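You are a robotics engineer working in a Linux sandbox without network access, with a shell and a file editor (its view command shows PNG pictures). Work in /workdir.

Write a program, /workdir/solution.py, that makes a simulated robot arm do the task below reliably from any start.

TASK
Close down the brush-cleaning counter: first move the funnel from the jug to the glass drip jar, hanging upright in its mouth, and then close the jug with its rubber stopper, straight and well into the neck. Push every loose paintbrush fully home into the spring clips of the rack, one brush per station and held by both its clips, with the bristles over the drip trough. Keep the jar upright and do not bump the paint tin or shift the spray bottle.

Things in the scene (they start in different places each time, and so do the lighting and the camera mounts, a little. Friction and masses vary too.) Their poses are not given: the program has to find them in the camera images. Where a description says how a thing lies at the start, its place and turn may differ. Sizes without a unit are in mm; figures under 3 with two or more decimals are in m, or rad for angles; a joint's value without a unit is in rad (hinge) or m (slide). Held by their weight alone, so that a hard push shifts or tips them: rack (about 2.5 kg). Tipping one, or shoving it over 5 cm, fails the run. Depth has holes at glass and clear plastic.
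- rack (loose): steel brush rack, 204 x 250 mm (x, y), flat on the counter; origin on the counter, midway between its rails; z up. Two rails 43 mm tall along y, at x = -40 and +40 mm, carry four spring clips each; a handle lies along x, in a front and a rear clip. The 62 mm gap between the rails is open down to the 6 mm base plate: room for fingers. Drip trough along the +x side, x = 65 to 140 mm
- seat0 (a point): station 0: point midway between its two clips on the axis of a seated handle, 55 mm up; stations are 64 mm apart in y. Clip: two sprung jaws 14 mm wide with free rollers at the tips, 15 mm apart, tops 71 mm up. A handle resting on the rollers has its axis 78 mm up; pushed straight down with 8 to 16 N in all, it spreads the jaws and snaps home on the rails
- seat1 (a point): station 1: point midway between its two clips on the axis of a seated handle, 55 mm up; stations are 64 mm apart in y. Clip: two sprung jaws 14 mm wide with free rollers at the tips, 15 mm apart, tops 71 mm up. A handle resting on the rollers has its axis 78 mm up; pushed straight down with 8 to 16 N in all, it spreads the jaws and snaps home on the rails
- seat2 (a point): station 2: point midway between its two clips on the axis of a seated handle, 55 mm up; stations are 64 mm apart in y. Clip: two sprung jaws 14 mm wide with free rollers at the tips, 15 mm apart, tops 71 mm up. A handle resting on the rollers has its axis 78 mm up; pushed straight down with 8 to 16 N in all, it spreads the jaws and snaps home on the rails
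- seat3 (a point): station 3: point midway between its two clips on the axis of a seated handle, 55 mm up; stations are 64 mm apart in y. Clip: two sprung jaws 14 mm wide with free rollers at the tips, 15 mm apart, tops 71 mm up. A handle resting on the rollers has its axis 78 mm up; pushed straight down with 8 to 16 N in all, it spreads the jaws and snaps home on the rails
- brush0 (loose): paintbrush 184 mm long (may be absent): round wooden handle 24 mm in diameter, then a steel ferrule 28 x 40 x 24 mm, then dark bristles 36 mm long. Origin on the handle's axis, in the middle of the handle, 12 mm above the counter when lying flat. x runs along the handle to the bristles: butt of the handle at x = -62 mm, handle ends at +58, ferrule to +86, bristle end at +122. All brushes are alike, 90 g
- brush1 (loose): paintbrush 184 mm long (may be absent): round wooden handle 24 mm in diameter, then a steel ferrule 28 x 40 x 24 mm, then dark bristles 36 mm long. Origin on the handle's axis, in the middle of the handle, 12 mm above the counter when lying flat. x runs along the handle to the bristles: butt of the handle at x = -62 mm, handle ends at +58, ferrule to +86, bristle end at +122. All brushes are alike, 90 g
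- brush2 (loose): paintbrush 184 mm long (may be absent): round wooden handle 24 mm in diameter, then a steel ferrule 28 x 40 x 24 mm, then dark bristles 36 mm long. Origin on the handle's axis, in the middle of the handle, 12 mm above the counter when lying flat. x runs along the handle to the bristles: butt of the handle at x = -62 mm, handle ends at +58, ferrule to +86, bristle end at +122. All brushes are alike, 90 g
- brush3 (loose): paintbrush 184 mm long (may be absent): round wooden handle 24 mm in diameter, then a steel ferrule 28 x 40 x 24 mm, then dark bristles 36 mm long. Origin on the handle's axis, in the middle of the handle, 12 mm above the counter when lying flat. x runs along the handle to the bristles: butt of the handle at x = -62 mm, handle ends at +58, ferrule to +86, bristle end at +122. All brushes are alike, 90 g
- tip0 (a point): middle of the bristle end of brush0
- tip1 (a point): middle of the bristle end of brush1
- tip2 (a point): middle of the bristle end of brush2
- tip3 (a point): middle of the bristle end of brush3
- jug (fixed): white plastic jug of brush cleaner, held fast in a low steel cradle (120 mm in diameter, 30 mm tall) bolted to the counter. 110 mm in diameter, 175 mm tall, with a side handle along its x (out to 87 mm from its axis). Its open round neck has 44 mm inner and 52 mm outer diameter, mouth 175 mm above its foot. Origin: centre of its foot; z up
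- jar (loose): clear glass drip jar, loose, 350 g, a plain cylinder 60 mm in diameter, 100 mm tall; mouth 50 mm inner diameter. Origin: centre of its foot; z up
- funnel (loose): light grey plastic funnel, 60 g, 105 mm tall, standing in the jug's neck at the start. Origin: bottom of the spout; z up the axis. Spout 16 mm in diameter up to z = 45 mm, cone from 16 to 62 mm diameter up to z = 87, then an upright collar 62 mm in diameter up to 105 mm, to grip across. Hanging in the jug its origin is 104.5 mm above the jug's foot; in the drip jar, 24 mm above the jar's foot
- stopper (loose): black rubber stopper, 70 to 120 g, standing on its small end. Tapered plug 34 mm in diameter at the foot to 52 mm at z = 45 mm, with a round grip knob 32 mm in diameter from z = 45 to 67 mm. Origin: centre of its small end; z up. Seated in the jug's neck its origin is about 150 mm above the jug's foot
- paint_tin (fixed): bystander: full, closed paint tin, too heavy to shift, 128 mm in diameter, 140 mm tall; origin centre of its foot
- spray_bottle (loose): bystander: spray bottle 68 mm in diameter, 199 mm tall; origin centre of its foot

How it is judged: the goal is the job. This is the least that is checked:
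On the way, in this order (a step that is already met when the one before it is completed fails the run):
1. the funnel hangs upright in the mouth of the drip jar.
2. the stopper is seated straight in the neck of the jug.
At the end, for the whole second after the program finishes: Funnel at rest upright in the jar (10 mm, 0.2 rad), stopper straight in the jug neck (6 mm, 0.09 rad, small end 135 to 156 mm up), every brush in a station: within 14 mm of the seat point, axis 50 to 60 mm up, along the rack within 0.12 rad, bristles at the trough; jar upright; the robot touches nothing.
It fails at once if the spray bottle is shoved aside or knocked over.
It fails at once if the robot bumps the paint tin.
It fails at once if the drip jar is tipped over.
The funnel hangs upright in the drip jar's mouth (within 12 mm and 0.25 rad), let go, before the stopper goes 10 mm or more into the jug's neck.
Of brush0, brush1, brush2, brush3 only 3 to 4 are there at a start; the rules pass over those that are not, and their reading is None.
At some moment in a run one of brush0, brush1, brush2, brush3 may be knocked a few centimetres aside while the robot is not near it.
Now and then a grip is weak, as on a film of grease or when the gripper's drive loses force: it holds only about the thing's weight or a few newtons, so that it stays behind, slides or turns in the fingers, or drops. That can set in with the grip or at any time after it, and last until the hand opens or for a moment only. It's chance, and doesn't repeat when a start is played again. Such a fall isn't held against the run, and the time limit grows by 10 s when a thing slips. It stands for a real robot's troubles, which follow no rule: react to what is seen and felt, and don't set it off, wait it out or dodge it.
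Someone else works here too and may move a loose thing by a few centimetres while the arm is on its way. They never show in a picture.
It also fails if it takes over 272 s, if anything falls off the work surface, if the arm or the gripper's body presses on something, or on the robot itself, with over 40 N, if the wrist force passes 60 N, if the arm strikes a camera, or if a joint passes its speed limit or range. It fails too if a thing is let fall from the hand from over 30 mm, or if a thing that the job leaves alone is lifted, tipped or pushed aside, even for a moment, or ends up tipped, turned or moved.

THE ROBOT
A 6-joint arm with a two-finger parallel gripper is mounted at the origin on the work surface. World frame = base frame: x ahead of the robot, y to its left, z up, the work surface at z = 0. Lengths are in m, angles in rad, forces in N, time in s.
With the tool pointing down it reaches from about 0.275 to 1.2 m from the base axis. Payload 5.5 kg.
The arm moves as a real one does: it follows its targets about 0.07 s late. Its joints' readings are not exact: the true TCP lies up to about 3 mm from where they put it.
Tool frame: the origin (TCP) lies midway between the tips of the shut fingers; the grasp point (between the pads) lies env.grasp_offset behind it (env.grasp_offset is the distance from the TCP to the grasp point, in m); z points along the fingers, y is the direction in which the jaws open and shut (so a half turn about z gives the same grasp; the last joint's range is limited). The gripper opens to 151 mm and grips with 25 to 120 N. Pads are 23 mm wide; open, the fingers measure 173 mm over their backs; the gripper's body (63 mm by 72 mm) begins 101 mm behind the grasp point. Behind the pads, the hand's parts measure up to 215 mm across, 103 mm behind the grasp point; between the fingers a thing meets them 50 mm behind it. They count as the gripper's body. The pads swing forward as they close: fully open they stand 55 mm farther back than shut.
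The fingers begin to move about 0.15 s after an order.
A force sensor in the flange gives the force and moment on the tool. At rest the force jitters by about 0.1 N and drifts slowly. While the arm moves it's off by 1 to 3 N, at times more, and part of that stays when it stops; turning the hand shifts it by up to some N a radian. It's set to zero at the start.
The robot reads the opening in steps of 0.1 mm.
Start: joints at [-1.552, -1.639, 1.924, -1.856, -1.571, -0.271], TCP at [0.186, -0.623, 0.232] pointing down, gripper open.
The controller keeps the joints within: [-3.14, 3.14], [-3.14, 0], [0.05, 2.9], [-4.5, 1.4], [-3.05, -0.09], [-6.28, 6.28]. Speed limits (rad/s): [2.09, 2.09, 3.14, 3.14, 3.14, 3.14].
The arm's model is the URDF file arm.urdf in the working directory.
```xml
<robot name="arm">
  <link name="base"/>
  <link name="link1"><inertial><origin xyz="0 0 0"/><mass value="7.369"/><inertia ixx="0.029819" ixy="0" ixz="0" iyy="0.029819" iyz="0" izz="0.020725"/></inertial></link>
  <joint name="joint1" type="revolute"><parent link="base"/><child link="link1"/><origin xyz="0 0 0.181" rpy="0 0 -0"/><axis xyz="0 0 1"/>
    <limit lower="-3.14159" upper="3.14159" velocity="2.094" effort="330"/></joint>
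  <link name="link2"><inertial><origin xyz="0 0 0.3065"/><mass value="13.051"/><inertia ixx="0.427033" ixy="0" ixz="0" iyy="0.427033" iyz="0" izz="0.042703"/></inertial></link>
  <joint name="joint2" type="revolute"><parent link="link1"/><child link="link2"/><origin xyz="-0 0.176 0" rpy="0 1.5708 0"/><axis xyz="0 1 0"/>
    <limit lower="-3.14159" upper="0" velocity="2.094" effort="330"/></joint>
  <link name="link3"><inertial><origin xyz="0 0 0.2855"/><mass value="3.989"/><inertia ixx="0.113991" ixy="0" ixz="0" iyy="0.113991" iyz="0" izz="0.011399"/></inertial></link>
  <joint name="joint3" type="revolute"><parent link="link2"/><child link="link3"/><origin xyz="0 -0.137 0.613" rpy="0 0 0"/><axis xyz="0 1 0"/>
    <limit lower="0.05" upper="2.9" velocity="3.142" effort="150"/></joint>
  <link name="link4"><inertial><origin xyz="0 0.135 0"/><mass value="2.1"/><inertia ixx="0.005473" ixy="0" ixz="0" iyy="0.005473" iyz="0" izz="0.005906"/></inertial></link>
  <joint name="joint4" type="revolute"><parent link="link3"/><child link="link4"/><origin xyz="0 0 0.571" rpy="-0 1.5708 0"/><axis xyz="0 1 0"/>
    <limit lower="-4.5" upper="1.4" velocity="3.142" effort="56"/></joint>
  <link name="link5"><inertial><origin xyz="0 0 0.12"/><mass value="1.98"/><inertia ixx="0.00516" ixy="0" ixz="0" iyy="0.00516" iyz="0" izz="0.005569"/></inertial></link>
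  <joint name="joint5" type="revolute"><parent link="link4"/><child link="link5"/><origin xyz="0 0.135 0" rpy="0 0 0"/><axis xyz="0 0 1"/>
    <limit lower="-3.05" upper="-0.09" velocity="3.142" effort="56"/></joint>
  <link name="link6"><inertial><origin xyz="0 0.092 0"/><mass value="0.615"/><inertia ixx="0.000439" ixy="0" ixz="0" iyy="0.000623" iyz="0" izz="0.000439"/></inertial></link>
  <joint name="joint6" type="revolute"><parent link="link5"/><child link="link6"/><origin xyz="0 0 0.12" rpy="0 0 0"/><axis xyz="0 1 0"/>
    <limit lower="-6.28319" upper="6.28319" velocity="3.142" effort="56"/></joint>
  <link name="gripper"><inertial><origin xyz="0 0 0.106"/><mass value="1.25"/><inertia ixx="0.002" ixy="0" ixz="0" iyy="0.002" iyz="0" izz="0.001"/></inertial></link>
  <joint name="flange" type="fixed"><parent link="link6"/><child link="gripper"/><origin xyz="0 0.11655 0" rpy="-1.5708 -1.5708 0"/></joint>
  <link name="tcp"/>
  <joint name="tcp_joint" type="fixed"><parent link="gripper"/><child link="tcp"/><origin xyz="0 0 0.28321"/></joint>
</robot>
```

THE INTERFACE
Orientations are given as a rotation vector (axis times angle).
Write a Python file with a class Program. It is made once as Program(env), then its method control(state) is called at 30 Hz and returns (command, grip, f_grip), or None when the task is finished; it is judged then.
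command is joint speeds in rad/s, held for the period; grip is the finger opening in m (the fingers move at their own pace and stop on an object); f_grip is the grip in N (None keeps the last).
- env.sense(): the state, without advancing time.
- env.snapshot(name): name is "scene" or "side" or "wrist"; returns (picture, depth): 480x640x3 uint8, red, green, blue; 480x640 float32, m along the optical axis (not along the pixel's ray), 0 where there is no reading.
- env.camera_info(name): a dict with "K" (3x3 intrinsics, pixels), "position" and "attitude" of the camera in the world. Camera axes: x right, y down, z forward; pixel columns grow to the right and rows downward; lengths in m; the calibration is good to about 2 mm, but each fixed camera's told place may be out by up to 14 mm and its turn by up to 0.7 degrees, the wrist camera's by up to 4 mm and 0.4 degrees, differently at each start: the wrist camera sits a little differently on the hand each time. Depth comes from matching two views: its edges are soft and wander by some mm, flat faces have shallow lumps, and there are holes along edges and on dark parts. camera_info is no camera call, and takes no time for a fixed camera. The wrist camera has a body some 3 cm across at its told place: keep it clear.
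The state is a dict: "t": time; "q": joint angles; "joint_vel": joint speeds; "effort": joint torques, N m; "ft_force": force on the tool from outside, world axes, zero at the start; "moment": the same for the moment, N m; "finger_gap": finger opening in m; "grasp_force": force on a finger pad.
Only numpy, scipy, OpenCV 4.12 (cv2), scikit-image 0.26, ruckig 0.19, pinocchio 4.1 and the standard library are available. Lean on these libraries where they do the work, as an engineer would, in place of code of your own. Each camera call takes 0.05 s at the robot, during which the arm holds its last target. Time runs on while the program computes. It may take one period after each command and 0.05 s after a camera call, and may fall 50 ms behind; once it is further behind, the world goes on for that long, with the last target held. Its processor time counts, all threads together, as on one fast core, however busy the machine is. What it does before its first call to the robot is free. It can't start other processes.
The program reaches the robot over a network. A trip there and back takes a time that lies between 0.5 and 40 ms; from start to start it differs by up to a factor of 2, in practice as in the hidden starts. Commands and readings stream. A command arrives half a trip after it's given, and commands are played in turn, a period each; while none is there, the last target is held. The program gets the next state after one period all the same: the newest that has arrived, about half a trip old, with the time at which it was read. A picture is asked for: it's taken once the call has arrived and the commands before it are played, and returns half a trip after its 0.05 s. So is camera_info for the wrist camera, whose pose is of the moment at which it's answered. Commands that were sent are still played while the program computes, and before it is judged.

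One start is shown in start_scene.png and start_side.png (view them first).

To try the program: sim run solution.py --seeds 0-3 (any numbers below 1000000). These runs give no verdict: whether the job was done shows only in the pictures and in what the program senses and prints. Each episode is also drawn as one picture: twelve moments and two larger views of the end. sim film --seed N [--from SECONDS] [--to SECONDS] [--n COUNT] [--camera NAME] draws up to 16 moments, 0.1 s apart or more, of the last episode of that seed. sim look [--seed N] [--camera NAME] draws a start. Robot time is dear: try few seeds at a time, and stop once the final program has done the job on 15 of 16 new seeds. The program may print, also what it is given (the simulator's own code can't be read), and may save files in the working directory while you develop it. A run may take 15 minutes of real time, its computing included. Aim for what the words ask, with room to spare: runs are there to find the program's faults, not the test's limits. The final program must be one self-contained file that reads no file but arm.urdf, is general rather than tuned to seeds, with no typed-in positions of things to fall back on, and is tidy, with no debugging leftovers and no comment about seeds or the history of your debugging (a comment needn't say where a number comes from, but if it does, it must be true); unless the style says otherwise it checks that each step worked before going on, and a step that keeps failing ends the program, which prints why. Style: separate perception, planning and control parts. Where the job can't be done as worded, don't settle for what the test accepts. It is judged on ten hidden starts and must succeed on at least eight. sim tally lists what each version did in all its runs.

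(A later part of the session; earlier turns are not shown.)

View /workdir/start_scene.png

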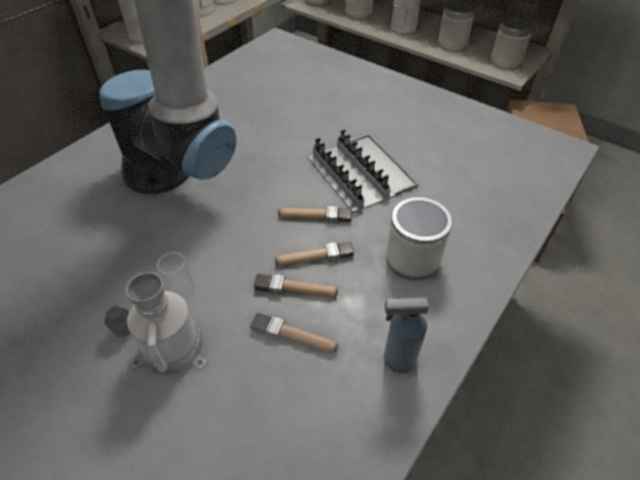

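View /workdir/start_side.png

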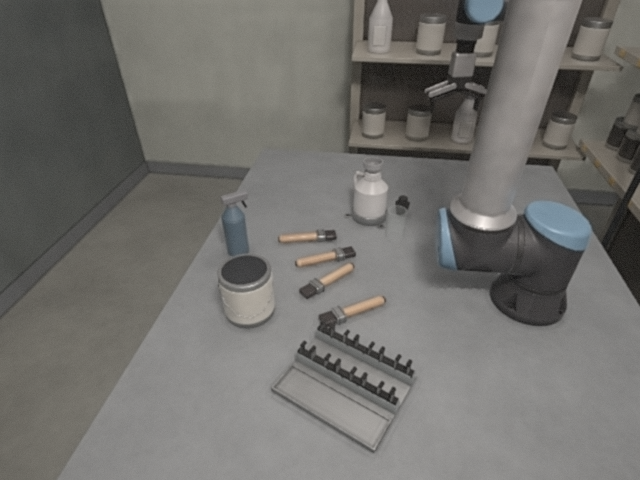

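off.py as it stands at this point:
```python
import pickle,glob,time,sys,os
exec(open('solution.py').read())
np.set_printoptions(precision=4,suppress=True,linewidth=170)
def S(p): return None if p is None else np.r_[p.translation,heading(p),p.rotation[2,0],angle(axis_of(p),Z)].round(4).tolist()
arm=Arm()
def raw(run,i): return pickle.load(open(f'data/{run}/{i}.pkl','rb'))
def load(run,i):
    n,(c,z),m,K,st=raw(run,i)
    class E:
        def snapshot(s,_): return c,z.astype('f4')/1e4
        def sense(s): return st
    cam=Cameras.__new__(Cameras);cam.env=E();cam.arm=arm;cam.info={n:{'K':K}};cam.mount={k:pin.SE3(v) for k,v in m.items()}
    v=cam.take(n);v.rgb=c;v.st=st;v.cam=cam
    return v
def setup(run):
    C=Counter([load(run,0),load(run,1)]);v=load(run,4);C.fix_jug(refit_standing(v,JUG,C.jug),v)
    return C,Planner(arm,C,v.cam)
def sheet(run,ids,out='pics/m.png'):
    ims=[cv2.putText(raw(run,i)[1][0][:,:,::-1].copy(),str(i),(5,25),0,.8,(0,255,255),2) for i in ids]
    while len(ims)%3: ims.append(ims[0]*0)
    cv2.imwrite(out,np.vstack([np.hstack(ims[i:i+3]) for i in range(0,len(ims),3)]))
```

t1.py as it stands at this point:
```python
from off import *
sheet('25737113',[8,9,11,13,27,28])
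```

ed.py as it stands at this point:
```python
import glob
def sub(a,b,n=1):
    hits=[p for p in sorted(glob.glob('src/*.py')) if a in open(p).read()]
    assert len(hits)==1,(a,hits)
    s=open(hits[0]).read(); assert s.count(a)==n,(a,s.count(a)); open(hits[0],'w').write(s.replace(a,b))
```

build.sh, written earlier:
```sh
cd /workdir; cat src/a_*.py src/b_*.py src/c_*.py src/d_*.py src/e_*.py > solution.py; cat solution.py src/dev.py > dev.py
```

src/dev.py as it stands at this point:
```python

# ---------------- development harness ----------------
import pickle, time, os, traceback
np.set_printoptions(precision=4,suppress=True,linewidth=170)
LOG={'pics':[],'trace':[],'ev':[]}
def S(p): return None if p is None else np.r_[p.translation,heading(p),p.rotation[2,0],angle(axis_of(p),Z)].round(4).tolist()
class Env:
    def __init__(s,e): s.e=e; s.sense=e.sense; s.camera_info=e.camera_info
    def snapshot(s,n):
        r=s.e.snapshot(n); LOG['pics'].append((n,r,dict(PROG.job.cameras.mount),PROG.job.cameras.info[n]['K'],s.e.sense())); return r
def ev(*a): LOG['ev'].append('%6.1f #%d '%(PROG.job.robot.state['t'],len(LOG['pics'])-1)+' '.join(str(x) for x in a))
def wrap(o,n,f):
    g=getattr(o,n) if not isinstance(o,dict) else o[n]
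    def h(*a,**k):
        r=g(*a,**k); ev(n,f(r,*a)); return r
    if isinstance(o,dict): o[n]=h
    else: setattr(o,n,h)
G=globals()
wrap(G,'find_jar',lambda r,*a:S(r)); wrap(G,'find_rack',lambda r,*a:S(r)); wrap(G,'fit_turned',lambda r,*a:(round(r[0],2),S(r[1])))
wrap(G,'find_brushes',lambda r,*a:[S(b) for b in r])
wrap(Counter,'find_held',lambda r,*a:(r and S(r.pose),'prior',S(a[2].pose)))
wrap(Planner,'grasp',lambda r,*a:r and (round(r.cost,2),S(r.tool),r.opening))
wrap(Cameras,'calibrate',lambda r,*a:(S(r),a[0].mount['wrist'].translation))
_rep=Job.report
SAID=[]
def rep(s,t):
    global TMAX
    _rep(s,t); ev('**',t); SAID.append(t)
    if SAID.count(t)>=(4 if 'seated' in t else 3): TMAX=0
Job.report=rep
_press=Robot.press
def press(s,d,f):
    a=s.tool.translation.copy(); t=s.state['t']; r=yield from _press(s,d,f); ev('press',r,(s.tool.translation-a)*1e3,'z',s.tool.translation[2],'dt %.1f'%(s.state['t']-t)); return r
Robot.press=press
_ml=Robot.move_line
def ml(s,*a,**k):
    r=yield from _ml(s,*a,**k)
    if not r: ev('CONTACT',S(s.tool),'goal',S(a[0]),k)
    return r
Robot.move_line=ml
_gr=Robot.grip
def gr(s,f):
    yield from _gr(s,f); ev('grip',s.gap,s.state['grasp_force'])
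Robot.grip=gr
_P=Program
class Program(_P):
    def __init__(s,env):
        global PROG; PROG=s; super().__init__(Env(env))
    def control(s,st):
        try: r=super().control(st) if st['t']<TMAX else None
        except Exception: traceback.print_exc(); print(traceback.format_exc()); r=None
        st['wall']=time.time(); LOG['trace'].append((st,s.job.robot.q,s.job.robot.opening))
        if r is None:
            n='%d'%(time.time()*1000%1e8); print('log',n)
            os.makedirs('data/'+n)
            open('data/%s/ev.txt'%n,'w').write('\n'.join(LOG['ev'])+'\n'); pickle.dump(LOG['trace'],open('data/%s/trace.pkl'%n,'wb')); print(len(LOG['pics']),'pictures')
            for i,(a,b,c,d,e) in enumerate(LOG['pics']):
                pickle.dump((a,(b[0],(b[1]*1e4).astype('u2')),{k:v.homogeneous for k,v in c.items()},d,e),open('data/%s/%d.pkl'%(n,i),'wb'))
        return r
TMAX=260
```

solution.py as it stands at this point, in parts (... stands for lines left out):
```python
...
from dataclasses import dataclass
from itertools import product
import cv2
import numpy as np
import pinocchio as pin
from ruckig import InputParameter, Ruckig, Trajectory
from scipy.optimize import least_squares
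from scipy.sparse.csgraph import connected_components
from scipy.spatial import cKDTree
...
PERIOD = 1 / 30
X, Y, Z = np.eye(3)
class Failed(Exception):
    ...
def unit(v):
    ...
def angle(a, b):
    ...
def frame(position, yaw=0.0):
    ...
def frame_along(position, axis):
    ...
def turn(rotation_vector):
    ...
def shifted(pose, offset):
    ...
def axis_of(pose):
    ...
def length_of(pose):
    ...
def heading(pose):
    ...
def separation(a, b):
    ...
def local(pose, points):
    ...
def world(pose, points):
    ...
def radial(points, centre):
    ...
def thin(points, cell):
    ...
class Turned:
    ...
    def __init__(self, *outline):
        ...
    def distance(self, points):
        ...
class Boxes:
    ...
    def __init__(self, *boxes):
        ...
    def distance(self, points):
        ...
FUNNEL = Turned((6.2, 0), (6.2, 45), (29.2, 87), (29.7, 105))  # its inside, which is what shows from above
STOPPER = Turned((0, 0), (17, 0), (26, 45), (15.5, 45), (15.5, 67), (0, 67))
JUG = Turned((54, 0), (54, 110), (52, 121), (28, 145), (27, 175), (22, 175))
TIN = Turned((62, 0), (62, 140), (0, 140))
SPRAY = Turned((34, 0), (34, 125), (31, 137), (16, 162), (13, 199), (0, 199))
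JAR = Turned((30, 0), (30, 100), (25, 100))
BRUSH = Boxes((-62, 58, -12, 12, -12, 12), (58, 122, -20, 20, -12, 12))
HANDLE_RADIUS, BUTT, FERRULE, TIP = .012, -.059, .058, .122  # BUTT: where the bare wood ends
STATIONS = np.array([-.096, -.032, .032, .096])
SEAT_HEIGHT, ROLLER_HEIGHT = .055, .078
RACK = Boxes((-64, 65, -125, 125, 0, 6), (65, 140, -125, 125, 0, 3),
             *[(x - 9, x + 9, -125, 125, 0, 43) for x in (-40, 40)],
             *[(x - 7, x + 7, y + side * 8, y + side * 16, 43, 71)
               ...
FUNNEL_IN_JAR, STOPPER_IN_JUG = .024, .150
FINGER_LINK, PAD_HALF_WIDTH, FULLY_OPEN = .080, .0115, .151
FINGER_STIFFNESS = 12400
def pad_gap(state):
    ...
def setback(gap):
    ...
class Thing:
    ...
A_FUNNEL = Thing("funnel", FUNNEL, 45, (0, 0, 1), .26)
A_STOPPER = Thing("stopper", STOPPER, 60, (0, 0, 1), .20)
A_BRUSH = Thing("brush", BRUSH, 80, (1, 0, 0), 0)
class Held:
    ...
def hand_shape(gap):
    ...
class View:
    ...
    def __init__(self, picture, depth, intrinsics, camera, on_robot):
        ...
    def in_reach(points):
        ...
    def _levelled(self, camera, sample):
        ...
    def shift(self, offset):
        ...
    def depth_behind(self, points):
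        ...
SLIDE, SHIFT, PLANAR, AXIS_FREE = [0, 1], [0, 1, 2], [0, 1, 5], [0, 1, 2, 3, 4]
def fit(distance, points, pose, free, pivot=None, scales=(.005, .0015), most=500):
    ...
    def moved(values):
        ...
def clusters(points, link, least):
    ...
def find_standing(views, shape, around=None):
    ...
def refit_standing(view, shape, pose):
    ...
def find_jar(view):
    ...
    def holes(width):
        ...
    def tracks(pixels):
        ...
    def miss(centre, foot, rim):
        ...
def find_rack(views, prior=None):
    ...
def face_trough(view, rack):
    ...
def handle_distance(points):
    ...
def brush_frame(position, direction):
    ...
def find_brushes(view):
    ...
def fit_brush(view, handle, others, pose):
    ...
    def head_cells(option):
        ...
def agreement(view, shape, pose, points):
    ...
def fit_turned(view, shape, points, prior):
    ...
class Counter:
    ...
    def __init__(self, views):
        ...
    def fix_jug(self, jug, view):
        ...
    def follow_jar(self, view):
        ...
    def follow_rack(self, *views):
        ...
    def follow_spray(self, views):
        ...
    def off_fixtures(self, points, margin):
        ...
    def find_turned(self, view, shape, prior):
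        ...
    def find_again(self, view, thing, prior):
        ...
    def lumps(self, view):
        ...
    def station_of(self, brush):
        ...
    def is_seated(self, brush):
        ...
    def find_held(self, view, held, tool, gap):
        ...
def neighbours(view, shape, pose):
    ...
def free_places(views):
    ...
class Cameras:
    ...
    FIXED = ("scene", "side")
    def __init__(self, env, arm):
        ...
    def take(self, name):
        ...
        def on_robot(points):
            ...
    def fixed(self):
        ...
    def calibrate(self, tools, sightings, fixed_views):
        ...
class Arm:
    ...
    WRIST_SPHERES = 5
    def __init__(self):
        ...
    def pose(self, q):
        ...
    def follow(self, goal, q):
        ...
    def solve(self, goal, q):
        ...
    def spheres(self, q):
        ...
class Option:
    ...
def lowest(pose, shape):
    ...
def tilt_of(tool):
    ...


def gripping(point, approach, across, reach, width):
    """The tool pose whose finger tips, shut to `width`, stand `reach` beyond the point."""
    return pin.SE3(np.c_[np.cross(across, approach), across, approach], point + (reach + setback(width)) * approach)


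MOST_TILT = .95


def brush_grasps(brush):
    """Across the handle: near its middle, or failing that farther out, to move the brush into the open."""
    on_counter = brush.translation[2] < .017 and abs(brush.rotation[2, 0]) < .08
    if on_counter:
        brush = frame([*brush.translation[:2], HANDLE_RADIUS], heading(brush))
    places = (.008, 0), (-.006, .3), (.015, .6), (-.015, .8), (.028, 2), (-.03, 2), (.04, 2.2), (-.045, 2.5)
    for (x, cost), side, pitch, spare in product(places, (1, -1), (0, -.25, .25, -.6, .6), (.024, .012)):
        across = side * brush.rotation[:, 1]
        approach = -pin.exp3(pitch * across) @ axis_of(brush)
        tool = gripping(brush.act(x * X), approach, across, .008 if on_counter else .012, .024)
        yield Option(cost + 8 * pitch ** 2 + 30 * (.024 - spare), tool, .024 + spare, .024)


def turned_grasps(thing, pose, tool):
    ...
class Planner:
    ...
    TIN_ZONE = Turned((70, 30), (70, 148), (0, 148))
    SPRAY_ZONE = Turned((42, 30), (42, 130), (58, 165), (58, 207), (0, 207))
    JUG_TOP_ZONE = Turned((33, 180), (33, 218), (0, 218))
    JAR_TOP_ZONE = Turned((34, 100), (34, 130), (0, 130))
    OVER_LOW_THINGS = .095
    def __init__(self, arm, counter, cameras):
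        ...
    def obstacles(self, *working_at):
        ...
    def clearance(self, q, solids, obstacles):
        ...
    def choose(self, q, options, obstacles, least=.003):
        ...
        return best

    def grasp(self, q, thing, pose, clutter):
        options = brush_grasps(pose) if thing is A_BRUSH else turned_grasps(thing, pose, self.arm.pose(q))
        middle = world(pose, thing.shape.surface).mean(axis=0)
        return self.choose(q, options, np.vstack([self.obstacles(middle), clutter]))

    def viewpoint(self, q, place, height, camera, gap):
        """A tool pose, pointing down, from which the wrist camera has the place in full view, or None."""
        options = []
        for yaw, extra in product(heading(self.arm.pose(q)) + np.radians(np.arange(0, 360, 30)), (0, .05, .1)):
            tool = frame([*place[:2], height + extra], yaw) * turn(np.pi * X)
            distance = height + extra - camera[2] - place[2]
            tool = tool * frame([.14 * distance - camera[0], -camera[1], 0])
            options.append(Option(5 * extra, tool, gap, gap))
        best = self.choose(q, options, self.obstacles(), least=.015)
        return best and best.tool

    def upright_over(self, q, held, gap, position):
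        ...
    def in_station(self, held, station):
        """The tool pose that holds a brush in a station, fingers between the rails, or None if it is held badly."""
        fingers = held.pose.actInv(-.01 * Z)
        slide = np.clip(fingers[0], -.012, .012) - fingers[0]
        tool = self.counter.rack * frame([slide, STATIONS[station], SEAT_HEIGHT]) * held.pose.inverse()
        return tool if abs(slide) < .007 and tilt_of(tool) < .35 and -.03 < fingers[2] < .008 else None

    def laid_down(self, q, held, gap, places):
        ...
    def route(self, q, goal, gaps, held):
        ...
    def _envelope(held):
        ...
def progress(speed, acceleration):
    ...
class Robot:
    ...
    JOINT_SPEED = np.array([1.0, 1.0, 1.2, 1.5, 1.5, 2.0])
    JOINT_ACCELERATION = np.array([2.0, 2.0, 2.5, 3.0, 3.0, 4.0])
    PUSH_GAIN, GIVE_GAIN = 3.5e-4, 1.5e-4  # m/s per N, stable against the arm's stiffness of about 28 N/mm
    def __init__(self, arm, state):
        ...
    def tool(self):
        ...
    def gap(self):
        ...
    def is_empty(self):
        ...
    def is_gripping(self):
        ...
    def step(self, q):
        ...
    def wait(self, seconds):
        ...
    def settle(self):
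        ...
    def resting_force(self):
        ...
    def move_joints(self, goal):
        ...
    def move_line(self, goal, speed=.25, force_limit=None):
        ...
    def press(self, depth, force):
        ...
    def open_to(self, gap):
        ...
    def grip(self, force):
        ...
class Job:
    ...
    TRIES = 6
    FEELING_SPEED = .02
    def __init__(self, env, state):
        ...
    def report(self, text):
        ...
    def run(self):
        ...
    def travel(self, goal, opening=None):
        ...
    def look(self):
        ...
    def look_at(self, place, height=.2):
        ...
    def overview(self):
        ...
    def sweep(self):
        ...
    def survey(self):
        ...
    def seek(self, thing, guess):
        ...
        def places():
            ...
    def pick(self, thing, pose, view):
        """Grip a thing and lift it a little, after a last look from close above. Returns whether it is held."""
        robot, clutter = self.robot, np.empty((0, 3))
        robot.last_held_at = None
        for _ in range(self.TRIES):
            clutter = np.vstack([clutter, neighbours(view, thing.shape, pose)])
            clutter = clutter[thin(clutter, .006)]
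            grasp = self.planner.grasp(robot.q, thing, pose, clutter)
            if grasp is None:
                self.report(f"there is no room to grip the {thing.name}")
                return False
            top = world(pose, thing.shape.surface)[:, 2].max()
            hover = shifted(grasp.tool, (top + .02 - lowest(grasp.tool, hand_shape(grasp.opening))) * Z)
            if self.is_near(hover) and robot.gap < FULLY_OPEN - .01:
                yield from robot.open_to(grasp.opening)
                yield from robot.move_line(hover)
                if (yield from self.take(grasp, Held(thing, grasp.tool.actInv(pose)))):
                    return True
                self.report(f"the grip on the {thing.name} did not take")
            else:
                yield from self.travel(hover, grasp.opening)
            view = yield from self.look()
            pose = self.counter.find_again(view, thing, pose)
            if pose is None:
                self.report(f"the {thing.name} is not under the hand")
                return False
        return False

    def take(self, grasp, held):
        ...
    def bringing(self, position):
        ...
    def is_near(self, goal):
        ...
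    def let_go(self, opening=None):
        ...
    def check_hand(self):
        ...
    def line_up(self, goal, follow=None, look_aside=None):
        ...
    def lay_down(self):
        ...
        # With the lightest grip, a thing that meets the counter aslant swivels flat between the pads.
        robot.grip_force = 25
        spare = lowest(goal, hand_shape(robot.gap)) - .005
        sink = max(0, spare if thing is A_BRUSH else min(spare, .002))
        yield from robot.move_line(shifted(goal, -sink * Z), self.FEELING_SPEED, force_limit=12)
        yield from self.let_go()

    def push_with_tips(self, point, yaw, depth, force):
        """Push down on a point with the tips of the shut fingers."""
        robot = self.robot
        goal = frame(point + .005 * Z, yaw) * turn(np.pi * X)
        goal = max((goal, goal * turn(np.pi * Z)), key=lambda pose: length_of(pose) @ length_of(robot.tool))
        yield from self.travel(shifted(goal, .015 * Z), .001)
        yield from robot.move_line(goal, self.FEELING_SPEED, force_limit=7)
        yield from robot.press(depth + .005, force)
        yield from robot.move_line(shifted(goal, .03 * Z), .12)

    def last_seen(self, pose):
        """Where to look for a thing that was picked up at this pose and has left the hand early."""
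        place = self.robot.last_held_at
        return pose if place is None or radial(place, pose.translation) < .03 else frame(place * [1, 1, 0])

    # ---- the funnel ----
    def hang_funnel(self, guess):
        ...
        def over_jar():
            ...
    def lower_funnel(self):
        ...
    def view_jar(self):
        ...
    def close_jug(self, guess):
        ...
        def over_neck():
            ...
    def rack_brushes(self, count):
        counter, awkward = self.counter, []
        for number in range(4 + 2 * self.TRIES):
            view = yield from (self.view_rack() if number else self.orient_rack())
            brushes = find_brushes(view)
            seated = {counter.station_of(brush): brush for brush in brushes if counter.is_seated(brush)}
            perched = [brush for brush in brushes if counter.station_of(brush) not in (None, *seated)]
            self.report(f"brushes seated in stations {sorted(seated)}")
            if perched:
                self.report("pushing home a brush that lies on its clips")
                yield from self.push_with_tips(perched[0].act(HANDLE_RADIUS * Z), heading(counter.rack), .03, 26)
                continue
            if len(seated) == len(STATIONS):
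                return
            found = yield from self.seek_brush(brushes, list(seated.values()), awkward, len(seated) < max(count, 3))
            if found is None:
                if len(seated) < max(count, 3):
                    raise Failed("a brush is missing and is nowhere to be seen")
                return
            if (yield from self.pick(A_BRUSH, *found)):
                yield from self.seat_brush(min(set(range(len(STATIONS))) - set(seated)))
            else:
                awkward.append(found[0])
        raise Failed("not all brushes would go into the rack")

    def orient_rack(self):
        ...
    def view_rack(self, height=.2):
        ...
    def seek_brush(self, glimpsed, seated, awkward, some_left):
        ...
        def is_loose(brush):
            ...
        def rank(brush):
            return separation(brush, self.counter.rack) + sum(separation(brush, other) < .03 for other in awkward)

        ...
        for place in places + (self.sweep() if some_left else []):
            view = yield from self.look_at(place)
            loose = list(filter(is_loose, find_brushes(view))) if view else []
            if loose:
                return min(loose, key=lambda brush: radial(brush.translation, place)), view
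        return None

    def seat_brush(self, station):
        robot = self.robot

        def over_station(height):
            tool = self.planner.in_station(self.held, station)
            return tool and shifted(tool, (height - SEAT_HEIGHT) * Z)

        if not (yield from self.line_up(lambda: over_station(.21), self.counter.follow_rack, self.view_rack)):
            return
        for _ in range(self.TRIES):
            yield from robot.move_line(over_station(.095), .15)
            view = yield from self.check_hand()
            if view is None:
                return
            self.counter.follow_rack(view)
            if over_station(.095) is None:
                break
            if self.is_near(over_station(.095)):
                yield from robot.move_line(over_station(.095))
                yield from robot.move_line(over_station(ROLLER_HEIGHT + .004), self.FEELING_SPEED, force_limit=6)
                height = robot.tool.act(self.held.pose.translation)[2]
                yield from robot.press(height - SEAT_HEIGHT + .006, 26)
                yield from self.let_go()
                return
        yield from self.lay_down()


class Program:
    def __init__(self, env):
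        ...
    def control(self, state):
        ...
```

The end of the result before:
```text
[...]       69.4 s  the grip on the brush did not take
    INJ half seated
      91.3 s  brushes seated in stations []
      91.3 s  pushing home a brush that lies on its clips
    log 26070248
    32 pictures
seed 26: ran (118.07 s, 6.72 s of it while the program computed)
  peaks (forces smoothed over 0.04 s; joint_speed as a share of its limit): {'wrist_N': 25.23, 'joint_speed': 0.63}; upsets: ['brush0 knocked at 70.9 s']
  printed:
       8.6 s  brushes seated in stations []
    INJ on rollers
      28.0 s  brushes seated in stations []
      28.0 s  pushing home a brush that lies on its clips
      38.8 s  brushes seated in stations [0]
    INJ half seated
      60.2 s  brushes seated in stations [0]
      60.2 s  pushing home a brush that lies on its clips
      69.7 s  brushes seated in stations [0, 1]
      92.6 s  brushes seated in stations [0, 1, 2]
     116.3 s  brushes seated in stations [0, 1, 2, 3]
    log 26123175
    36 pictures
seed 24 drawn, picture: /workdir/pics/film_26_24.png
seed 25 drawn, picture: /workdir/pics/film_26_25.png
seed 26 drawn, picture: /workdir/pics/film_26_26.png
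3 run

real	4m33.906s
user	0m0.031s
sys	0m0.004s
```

```bash
cd /workdir; awk '$1>44' data/25990852/ev.txt | cut -c1-250; echo; grep -v "find_rack" data/26070248/ev.txt | cut -c1-250;  cat > t1.py <<'E'
from off import *
ims=[raw(r,i)[1][0][:,:,::-1] for r,i in [('25990852',18),('25990852',26),('26070248',9),('26070248',22),('26070248',23),('26070248',31)]]
cv2.imwrite('pics/m.png',np.vstack([np.hstack(ims[:3]),np.hstack(ims[3:])]))
E
python t1.py
```

View /workdir/pics/m.png

```text
  46.2 #14 find_rack [0.5149, 0.3335, 0.0, 1.1949, 0.0, 0.0]
  46.2 #14 find_brushes [[0.6024, 0.2908, 0.055, 1.1835, 0.0068, 0.0068]]
  46.2 #14 ** brushes seated in stations [0]
  46.2 #16 find_brushes [[0.6172, -0.2415, 0.0112, 2.0256, -0.0099, 0.0099], [0.5156, -0.046, 0.0113, -0.0159, -0.0197, 0.0197], [0.5919, 0.2804, 0.0539, 1.1973, 0.0364, 0.0364], [0.4773, -0.011, 0.018, 3.0729, 0.2121, 0.2137]]
  46.2 #16 find_brushes [[0.6004, 0.2893, 0.0544, 1.2112, 0.0335, 0.0335], [0.4387, -0.0267, 0.0083, -3.1354, -0.0726, 0.0726]]
  48.2 #17 find_brushes [[0.5217, -0.0446, 0.0124, -0.1644, 0.0038, 0.0038], [0.4845, -0.0244, 0.013, 0.1814, -0.0224, 0.0224]]
  48.2 #17 grasp None
  48.2 #17 ** there is no room to grip the brush
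  50.0 #18 find_rack [0.5153, 0.3335, 0.0, 1.1927, 0.0, 0.0]
  50.0 #18 find_brushes [[0.6014, 0.2889, 0.0549, 1.1721, 0.0059, 0.0059]]
  50.0 #18 ** brushes seated in stations [0]
  50.0 #20 find_brushes [[0.6174, -0.2416, 0.0108, 2.0364, -0.0274, 0.0274], [0.5186, -0.0442, 0.0117, -0.0913, 0.016, 0.016], [0.5915, 0.2799, 0.0561, 1.1687, 0.0025, 0.0025]]
  50.0 #20 find_brushes [[0.5996, 0.2883, 0.0555, 1.2024, 0.0327, 0.0327], [0.443, -0.0282, 0.0071, 3.1414, -0.1543, 0.1549]]
  52.0 #21 find_brushes [[0.521, -0.0453, 0.0123, -0.1692, 0.002, 0.002], [0.6177, -0.2412, 0.0119, 1.9992, 0.0008, 0.0008], [0.4851, -0.0242, 0.0121, 0.1804, -0.0057, 0.0057]]
  52.0 #21 grasp None
  52.0 #21 ** there is no room to grip the brush
  53.9 #22 find_rack [0.5152, 0.3335, 0.0, 1.1957, 0.0, 0.0]
  53.9 #22 find_brushes [[0.6012, 0.2879, 0.055, 1.1781, 0.0027, 0.0027]]
  53.9 #22 ** brushes seated in stations [0]
  53.9 #24 find_brushes [[0.5155, -0.0466, 0.0136, -0.0059, -0.0745, 0.0746], [0.6175, -0.2419, 0.0116, 2.0199, -0.0166, 0.0167], [0.5944, 0.2819, 0.0538, 1.1948, 0.0268, 0.0268], [0.481, -0.0244, 0.0099, 0.1749, 0.03, 0.03]]
  53.9 #24 find_brushes [[0.5994, 0.2895, 0.0549, 1.253, 0.0104, 0.0104], [0.4437, -0.0266, 0.0078, 3.1048, -0.1095, 0.1098]]
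  55.9 #25 find_brushes [[0.5214, -0.0439, 0.0124, -0.1587, 0.0056, 0.0056], [0.6177, -0.2419, 0.012, 2.0056, -0.002, 0.002], [0.4844, -0.0244, 0.0129, 0.1773, -0.024, 0.024]]
  55.9 #25 grasp (6.0, [0.4422, -0.032, 0.0056, -2.9643, -0.2474, 2.8916], 0.048)
  58.5 #26 find_brushes [[0.4866, -0.0243, 0.0117, 0.1575, 0.0002, 0.0002], [0.6194, -0.2431, 0.0116, 2.0081, 0.0063, 0.0063], [0.5235, -0.0527, 0.0114, -0.1417, -0.0051, 0.0051]]
  58.5 #26 grasp None
  58.5 #26 ** there is no room to grip the brush

   0.0 #1 find_jar [0.5184, -0.1619, 0.0, 0.0, 0.0, 0.0]
   0.0 #1 find_brushes [[0.5821, 0.1194, 0.0099, -3.0038, 0.0208, 0.0208], [0.4321, -0.1006, 0.011, 0.8493, 0.0086, 0.0086], [0.5962, -0.0104, 0.0128, -0.7762, -0.028, 0.028], [0.4004, 0.1779, 0.01, 1.4823, 0.0506, 0.0506]]
   0.0 #1 find_brushes [[0.3907, 0.1833, 0.0101, 1.4499, 0.0152, 0.0152], [0.5805, 0.1297, 0.0129, -2.9986, -0.0486, 0.0486], [0.5863, 0.0034, 0.0112, -0.7953, 0.0306, 0.0307], [0.4182, -0.0928, 0.0106, 0.8713, -0.0166, 0.0166]]
   5.6 #3 calibrate ([0.5722, -0.2789, 0.0, 0.0, 0.0, 0.0], array([ 0.0963, -0.0127, -0.2236]))
   5.6 #3 find_jar [0.5184, -0.1619, 0.0, 0.0, 0.0, 0.0]
   8.6 #5 find_brushes [[0.398, 0.1811, 0.0119, 1.48, -0.0058, 0.0058], [0.5815, 0.1246, 0.0118, -2.9778, 0.0169, 0.0169]]
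   8.6 #5 ** brushes seated in stations []
   8.6 #7 find_brushes [[0.5822, 0.1198, 0.011, -2.9785, 0.0173, 0.0173], [0.4337, -0.0994, 0.0101, 0.852, 0.0002, 0.0002], [0.5974, -0.0098, 0.0122, -0.7674, -0.0204, 0.0204], [0.4024, 0.1789, 0.0103, 1.49, -0.0013, 0.0013]]
   8.6 #7 find_brushes [[0.3976, 0.1778, 0.0085, 1.4723, -0.0063, 0.0063], [0.5852, 0.1249, 0.0148, -2.9834, -0.0295, 0.0295], [0.4276, -0.0951, 0.011, 0.9037, -0.0199, 0.0199], [0.592, -0.0002, 0.0123, -0.795, 0.072, 0.072]]
  11.0 #8 find_brushes [[0.3976, 0.1823, 0.0118, 1.4836, 0.0065, 0.0065], [0.5803, 0.1241, 0.0123, -2.9748, 0.0109, 0.0109], [0.597, -0.0079, 0.0118, -0.7668, 0.0223, 0.0223]]
  11.0 #8 grasp (3.0, [0.3983, 0.1902, 0.0031, 1.4836, 0.0, 3.1416], 0.048)
  13.5 #9 find_brushes [[0.398, 0.1825, 0.0118, 1.4819, 0.0052, 0.0052], [0.598, -0.0077, 0.0116, -0.744, -0.0003, 0.0003], [0.5786, 0.1247, 0.0118, -2.9732, -0.0031, 0.0031]]
  13.5 #9 grasp (3.0, [0.3988, 0.1905, 0.0031, 1.4819, 0.0, 3.1416], 0.048)
  16.8 #9 grip 0.024479064249750104 82.58479669690132
  20.3 #9 ** the grip on the brush did not take
  20.4 #10 find_brushes [[0.3982, 0.182, 0.0118, 1.4852, 0.0045, 0.0045], [0.5979, -0.0079, 0.0115, -0.7519, 0.0032, 0.0032], [0.5788, 0.1247, 0.0119, -2.9728, -0.0038, 0.0038]]
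  20.4 #10 grasp (3.0, [0.3989, 0.19, 0.0031, 1.4852, 0.0, 3.1416], 0.048)
  23.9 #10 grip 0.024453240525384102 82.26458251476288
  27.4 #11 find_brushes [[0.6311, 0.314, 0.2038, 1.1437, -0.1168, 0.117]]
  27.4 #11 find_held ([-0.0088, -0.0, -0.0026, 0.0, 0.1123, 3.0291], 'prior', [-0.008, 0.0, -0.0088, -0.0, -0.0045, 3.1371])
  27.4 #11 ** laying the brush down to grip it afresh
  30.7 #14 find_brushes [[0.2204, 0.3471, 0.1148, 0.784, -0.0036, 0.0036]]
  30.7 #14 find_held ([-0.0087, -0.0, -0.0044, 0.0, 0.1082, 3.0332], 'prior', [-0.0088, -0.0, -0.0026, 0.0, 0.1123, 3.0291])
  33.4 #14 CONTACT [0.2272, 0.3536, 0.0075, 0.7854, 0.1052, 3.0362] goal [0.2269, 0.3534, 0.0054, 0.7854, 0.1045, 3.0369] {'force_limit': 12}
  36.9 #15 find_brushes [[0.5803, 0.1245, 0.0115, -2.9632, 0.02, 0.02]]
  36.9 #15 ** brushes seated in stations []
  36.9 #17 find_brushes [[0.4339, -0.0996, 0.0108, 0.8218, -0.007, 0.007], [0.5818, 0.1185, 0.01, -2.9936, 0.0554, 0.0555], [0.5969, -0.01, 0.0119, -0.7692, 0.0001, 0.0001], [0.2218, 0.3458, 0.0109, 0.7376, -0.0121, 0.0121]]
  36.9 #17 find_brushes [[0.2211, 0.3503, 0.012, 0.7838, -0.0172, 0.0172], [0.5883, 0.1252, 0.0154, 0.1414, 0.0161, 0.0161], [0.4267, -0.0995, 0.0126, 0.8838, -0.042, 0.042]]
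  38.7 #18 find_brushes [[0.5979, -0.0078, 0.0118, -0.7612, 0.0098, 0.0098], [0.5797, 0.125, 0.0118, -2.9747, 0.0016, 0.0016], [0.4323, -0.096, 0.0117, 0.8701, -0.0039, 0.0039]]
  38.7 #18 grasp (3.0, [0.5718, 0.1236, 0.0031, 0.1669, 0.0, 3.1416], 0.048)
  41.3 #19 find_brushes [[0.6048, -0.014, 0.012, -0.7495, -0.0019, 0.0019], [0.5797, 0.1245, 0.0116, -2.9724, 0.0025, 0.0025], [0.433, -0.0951, 0.0116, 0.8775, 0.0018, 0.0018]]
  41.3 #19 grasp (3.0, [0.5718, 0.1231, 0.0031, 0.1692, 0.0, 3.1416], 0.048)
  44.7 #19 grip 0.02466135146714026 82.29075819253922
  50.1 #20 find_brushes [[0.6315, 0.315, 0.2074, 1.1464, 0.0007, 0.0007]]
  50.1 #20 find_held ([0.0078, 0.0, -0.0059, -3.1416, -0.0031, 3.1385], 'prior', [0.008, -0.0, -0.0085, -3.1416, -0.0025, 3.1391])
  51.9 #21 find_brushes [[0.6325, 0.317, 0.0955, 1.1495, 0.0009, 0.0009]]
  51.9 #21 find_held ([0.0076, 0.0, -0.0064, -3.1416, -0.004, 3.1376], 'prior', [0.0078, 0.0, -0.0059, -3.1416, -0.0031, 3.1385])
  54.2 #21 press False [-0.0001 -0.     -4.2407] z 0.07134016661581555 dt 0.7
  57.2 #22 find_brushes [[0.6463, 0.348, 0.0869, 1.1586, -0.6156, 0.6632], [0.2206, 0.347, 0.0123, 0.7958, -0.0048, 0.0048]]
  57.2 #22 ** brushes seated in stations []
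  57.2 #24 find_brushes [[0.4331, -0.0996, 0.0104, 0.8545, 0.0001, 0.0001], [0.5982, -0.0107, 0.0126, -0.7304, -0.0105, 0.0105], [0.2229, 0.3451, 0.0108, 0.6466, -0.0629, 0.0629], [0.6528, 0.3449, 0.0867, 1.119, -0.6819, 0.7503]]
  57.2 #24 find_brushes [[0.2202, 0.3508, 0.0118, 0.7838, 0.0045, 0.0045], [0.6524, 0.3486, 0.0893, 1.1322, -0.6304, 0.682], [0.425, -0.099, 0.0121, 0.8152, -0.0144, 0.0144]]
  58.6 #25 find_brushes [[0.646, 0.3465, 0.0884, 1.1561, -0.609, 0.6548]]
  58.6 #25 grasp (3.36, [0.6453, 0.3451, 0.0733, -1.9855, 0.609, 2.4868], 0.036000000000000004)
  60.7 #26 find_brushes [[0.6003, -0.0068, 0.0121, -0.752, 0.0129, 0.0129], [0.6477, 0.3496, 0.0864, 1.1481, -0.609, 0.6548]]
  60.7 #26 grasp (3.0, [0.6471, 0.3482, 0.0713, -1.9935, 0.609, 2.4868], 0.048)
  67.0 #26 grip 0.02783263588476181 82.02148497104645
  67.6 #26 CONTACT [0.6471, 0.3482, 0.0741, -1.9935, 0.6091, 2.4867] goal [0.6471, 0.3482, 0.0863, -1.9935, 0.609, 2.4868] {'force_limit': 35}
  68.2 #26 CONTACT [0.6489, 0.3487, 0.0759, -1.9952, 0.6071, 2.4892] goal [0.6471, 0.3482, 0.0723, -1.9935, 0.609, 2.4868] {'force_limit': 4}
  69.4 #26 ** the grip on the brush did not take
  69.5 #27 find_brushes [[0.6458, 0.3478, 0.0868, 1.1237, -0.618, 0.6662]]
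  69.5 #27 grasp (3.0, [0.6451, 0.3462, 0.0717, -2.0179, 0.618, 2.4754], 0.048)
  71.0 #28 find_brushes [[0.6454, 0.3478, 0.0869, 1.128, -0.6171, 0.665], [0.6005, -0.0072, 0.0119, -0.7471, 0.0069, 0.0069]]
  71.0 #28 grasp (3.0, [0.6447, 0.3463, 0.0718, -2.0136, 0.6171, 2.4766], 0.048)
  77.0 #28 grip 0.02752201862808966 82.00143098831177
  81.0 #29 find_brushes [[0.6314, 0.3161, 0.2089, 1.1477, -0.0196, 0.0196]]
  81.0 #29 find_held ([0.0089, 0.0, -0.0118, -3.1416, 0.0196, 3.122], 'prior', [0.008, -0.0, -0.0129, 3.1416, 0.0, 3.1416])
  82.8 #30 find_brushes [[0.628, 0.3166, 0.0954, 1.1471, 0.0039, 0.0039]]
  82.8 #30 find_held ([0.009, 0.0, -0.0123, -3.1416, 0.0157, 3.1259], 'prior', [0.0089, 0.0, -0.0118, -3.1416, 0.0196, 3.122])
  91.3 #31 find_brushes [[0.6289, 0.3187, 0.0681, 1.1677, 0.2757, 0.2793], [0.2204, 0.3473, 0.0121, 0.7867, 0.0014, 0.0014]]
  91.3 #31 ** brushes seated in stations []
  91.3 #31 ** pushing home a brush that lies on its clips
```

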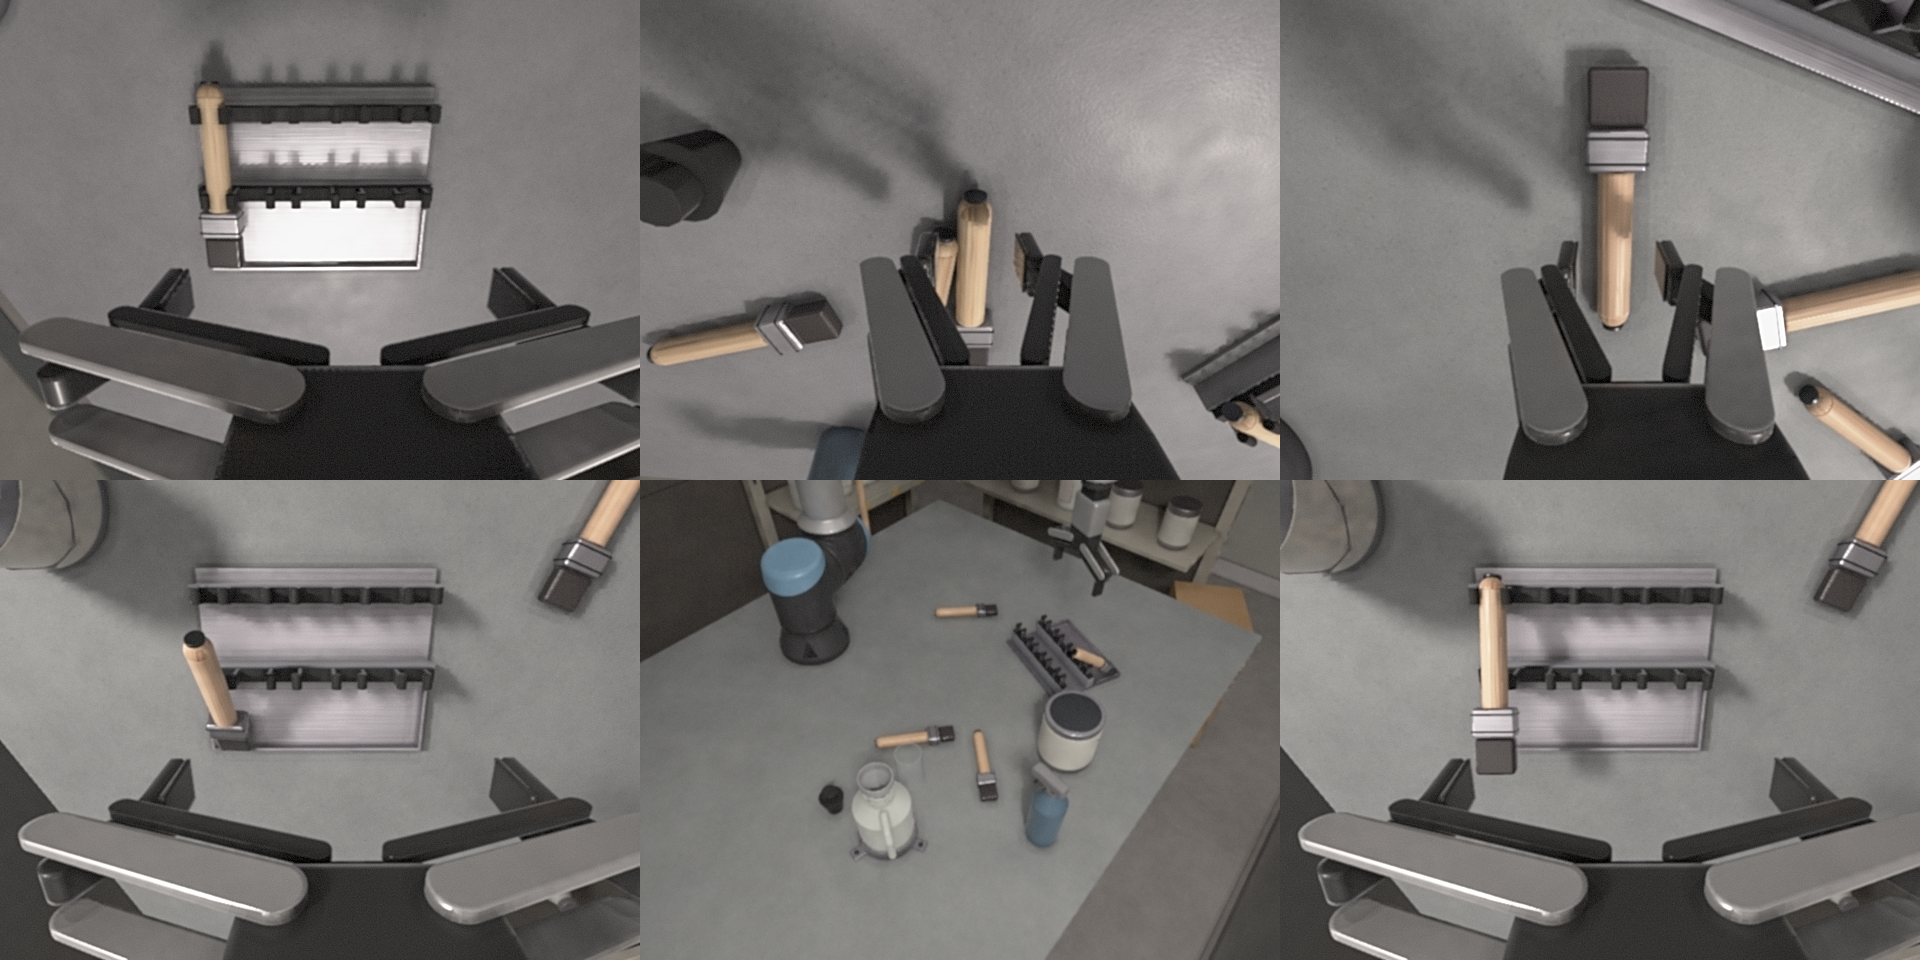

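```bash
cd /workdir; grep -E " grasp |held" data/26123175/ev.txt | awk '$1>69' | head -4; python - <<'E'
from ed import sub
sub('''    """Across the handle: near its middle, or failing that farther out, to move the brush into the open."""''','''    """Across the middle of the handle or, only to move the brush into the open, across either end."""''')
sub('''    places = (.008, 0), (-.006, .3), (.015, .6), (-.015, .8), (.028, 2), (-.03, 2), (.04, 2.2), (-.045, 2.5)
    for (x, cost), side, pitch, spare in product(places, (1, -1), (0, -.25, .25, -.6, .6), (.024, .012)):
        across = side * brush.rotation[:, 1]
        approach = -pin.exp3(pitch * across) @ axis_of(brush)
        tool = gripping(brush.act(x * X), approach, across, .008 if on_counter else .012, .024)
        yield Option(cost + 8 * pitch ** 2 + 30 * (.024 - spare), tool, .024 + spare, .024)
''','''    places = ((.010, 0), (-.004, .3), (.016, .6), (-.015, .8), (.028, 2), (-.03, 2), (.04, 2.2), (-.048, 2.5),
              (.072, 2.5), (.10, 2.8))
    pitches = (0, -.25, .25) if on_counter else (0, -.25, .25, -.6, .6)
    for (x, cost), side, pitch, spare in product(places, (1, -1), pitches, (.024, .012)):
        across, width = side * brush.rotation[:, 1], .024 if x < FERRULE else .040
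        approach = -pin.exp3(pitch * across) @ axis_of(brush)
        tool = gripping(brush.act(x * X), approach, across, .008 if on_counter else .012, width)
        yield Option(cost + 8 * pitch ** 2 + 30 * (.024 - spare), tool, width + spare, width)
''')
sub("-.03 < fingers[2] < .008","-.03 < fingers[2] < .011")
sub('''    def viewpoint(self, q''','''    def drag(self, q, brush, clutter):
        """(tool pose on top of the handle, shift) to drag a hemmed-in brush towards open counter, or None."""
        obstacles = np.vstack([self.obstacles(), clutter])
        top = brush.act([.02, 0, 0]) + HANDLE_RADIUS * Z

        def room(shift):
            gaps = [BRUSH.distance(local(shifted(brush, share * shift), obstacles)).min() for share in (.3, .6, 1)]
            return sum(gaps) + np.linalg.norm(obstacles - brush.translation - shift, axis=1).min()

        shift = max((pin.exp3(way * Z) @ (.05 * X) for way in np.radians(np.arange(0, 360, 15))), key=room)
        options = [Option(0, frame(top, heading(brush) + yaw) * turn(np.pi * X), CRADLE, CRADLE) for yaw in (0, np.pi)]
        tall = obstacles[obstacles[:, 2] > top[2] + .008]
        best = self.choose(q, options, np.vstack([tall - share * shift for share in (0, .5, 1)]))
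        return best and (best.tool, shift)

    def viewpoint(self, q''')
sub("MOST_TILT = .95\n","MOST_TILT = .95\nCRADLE = .012  # at this opening the finger tips sit astride the top of a brush handle\n")
sub('''                self.report(f"there is no room to grip the {thing.name}")
''','''                self.report(f"there is no room to grip the {thing.name}")
                if thing is A_BRUSH:
                    yield from self.drag_clear(pose, clutter)
''')
sub('''    def push_with_tips(self, point, yaw, depth, force):
        """Push down on a point with the tips of the shut fingers."""
        robot = self.robot
        goal = frame(point + .005 * Z, yaw) * turn(np.pi * X)
        goal = max((goal, goal * turn(np.pi * Z)), key=lambda pose: length_of(pose) @ length_of(robot.tool))
        yield from self.travel(shifted(goal, .015 * Z), .001)
        yield from robot.move_line(goal, self.FEELING_SPEED, force_limit=7)
        yield from robot.press(depth + .005, force)
        yield from robot.move_line(shifted(goal, .03 * Z), .12)

''','')
sub('''    def seat_brush(self, station):''','''    def push_with_tips(self, touching, opening, depth, force, shift=None):
        """Push down with the finger tips from a tool pose where they just touch, and drag sideways if asked."""
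        robot = self.robot
        yield from self.travel(shifted(touching, .02 * Z), opening)
        yield from robot.move_line(shifted(touching, .003 * Z), self.FEELING_SPEED, force_limit=7)
        if (yield from robot.press(depth, force)) and shift is not None:
            yield from robot.move_line(shifted(robot.tool, shift), .03, force_limit=15)
        yield from robot.move_line(shifted(robot.tool, .05 * Z), .12)

    def push_home(self, brush):
        self.report("pushing home a brush that lies on its clips")
        touching = frame(brush.act(HANDLE_RADIUS * Z), heading(self.counter.rack)) * turn(np.pi * X)
        if length_of(touching) @ length_of(self.robot.tool) < 0:
            touching = touching * turn(np.pi * Z)
        yield from self.push_with_tips(touching, .001, .035, 26)

    def drag_clear(self, brush, clutter):
        plan = self.planner.drag(self.robot.q, brush, clutter)
        if plan is not None:
            self.report("dragging the brush into the open")
            yield from self.push_with_tips(plan[0], CRADLE, .01, 8, plan[1])

    def seat_brush(self, station):''')
sub('''                self.report("pushing home a brush that lies on its clips")
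                yield from self.push_with_tips(perched[0].act(HANDLE_RADIUS * Z), heading(counter.rack), .03, 26)
''','''                yield from self.push_home(perched[0])
''')
sub("separation(brush, other) < .03 for other in awkward","separation(brush, other) < .06 for other in awkward")
sub("brush.act([.02, 0, 0])","brush.act(.02 * X)")
sub("4 if 'seated' in t else 3","6 if 'seated' in t else 4")
E
sh build.sh; cat > t1.py <<'E'
from off import *
run='25990852';C,P=setup(run)
for i in (17,21,25,26):
  v=load(run,i);q=v.st['q']
  for b in find_brushes(v):
    cl=neighbours(v,BRUSH,b);cl=cl[thin(cl,.006)];t=time.time();g=P.grasp(q,A_BRUSH,b,cl);t1=time.time();d=P.drag(q,b,cl)
    print(i,S(b),g and (round(g.cost,2),b.actInv(g.tool).translation,g.opening),d and d[1],'%.2f %.2f'%(t1-t,time.time()-t1))
E
python t1.py
```

```text
  71.9 #24 grasp (3.0, [0.5006, -0.1497, 0.0031, 2.0002, 0.0, 3.1416], 0.048)
  74.4 #25 grasp (3.0, [0.5011, -0.1491, 0.0031, 1.9965, 0.0, 3.1416], 0.048)
  81.8 #26 find_held ([-0.0078, -0.0, -0.009, 0.0, -0.0033, 3.1383], 'prior', [-0.008, -0.0, -0.0088, 0.0, -0.0068, 3.1348])
  83.5 #27 find_held ([-0.0077, -0.0, -0.0079, 0.0, -0.0037, 3.1379], 'prior', [-0.0078, -0.0, -0.009, 0.0, -0.0033, 3.1383])
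17 [0.522, -0.0438, 0.0124, -0.1631, -0.0019, 0.0019] None [ 0.0483 -0.0129  0.    ] 0.19 0.06
17 [0.4845, -0.0244, 0.013, 0.1803, -0.0219, 0.0219] (2.5, array([-0.0478, -0.    , -0.0109]), 0.048) [0.   0.05 0.  ] 0.17 0.05
21 [0.5211, -0.0443, 0.0123, -0.1765, 0.0003, 0.0003] None [ 0.0483 -0.0129  0.    ] 0.18 0.06
21 [0.6176, -0.2412, 0.0119, 1.9981, -0.0008, 0.0008] (0.0, array([ 0.01  ,  0.    , -0.0088]), 0.048) [ 0.025  -0.0433  0.    ] 0.02 0.06
21 [0.4851, -0.0244, 0.012, 0.1842, -0.0032, 0.0032] (2.5, array([-0.048, -0.   , -0.009]), 0.048) [0.   0.05 0.  ] 0.17 0.05
25 [0.5215, -0.0435, 0.0124, -0.167, 0.002, 0.002] None [ 0.0483 -0.0129  0.    ] 0.19 0.06
25 [0.6177, -0.2419, 0.012, 2.006, -0.0018, 0.0018] (0.0, array([ 0.01  ,  0.    , -0.0089]), 0.048) [ 0.025  -0.0433  0.    ] 0.02 0.05
25 [0.489, -0.0375, 0.0178, 0.46, -0.1231, 0.1234] None [0.0433 0.025  0.    ] 0.24 0.06
26 [0.4865, -0.0243, 0.0118, 0.1599, 0.0002, 0.0002] (2.5, array([ 0.072 ,  0.    , -0.0103]), 0.064) [0.   0.05 0.  ] 0.07 0.05
26 [0.6194, -0.243, 0.0116, 2.0081, 0.0071, 0.0071] (0.0, array([ 0.0099,  0.    , -0.0086]), 0.048) [ 0.0433 -0.025   0.    ] 0.01 0.05
26 [0.5236, -0.0528, 0.0115, -0.1389, -0.0015, 0.0015] (2.5, array([ 0.072, -0.   , -0.01 ]), 0.064) [ 0.0433 -0.025   0.    ] 0.10 0.06
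```

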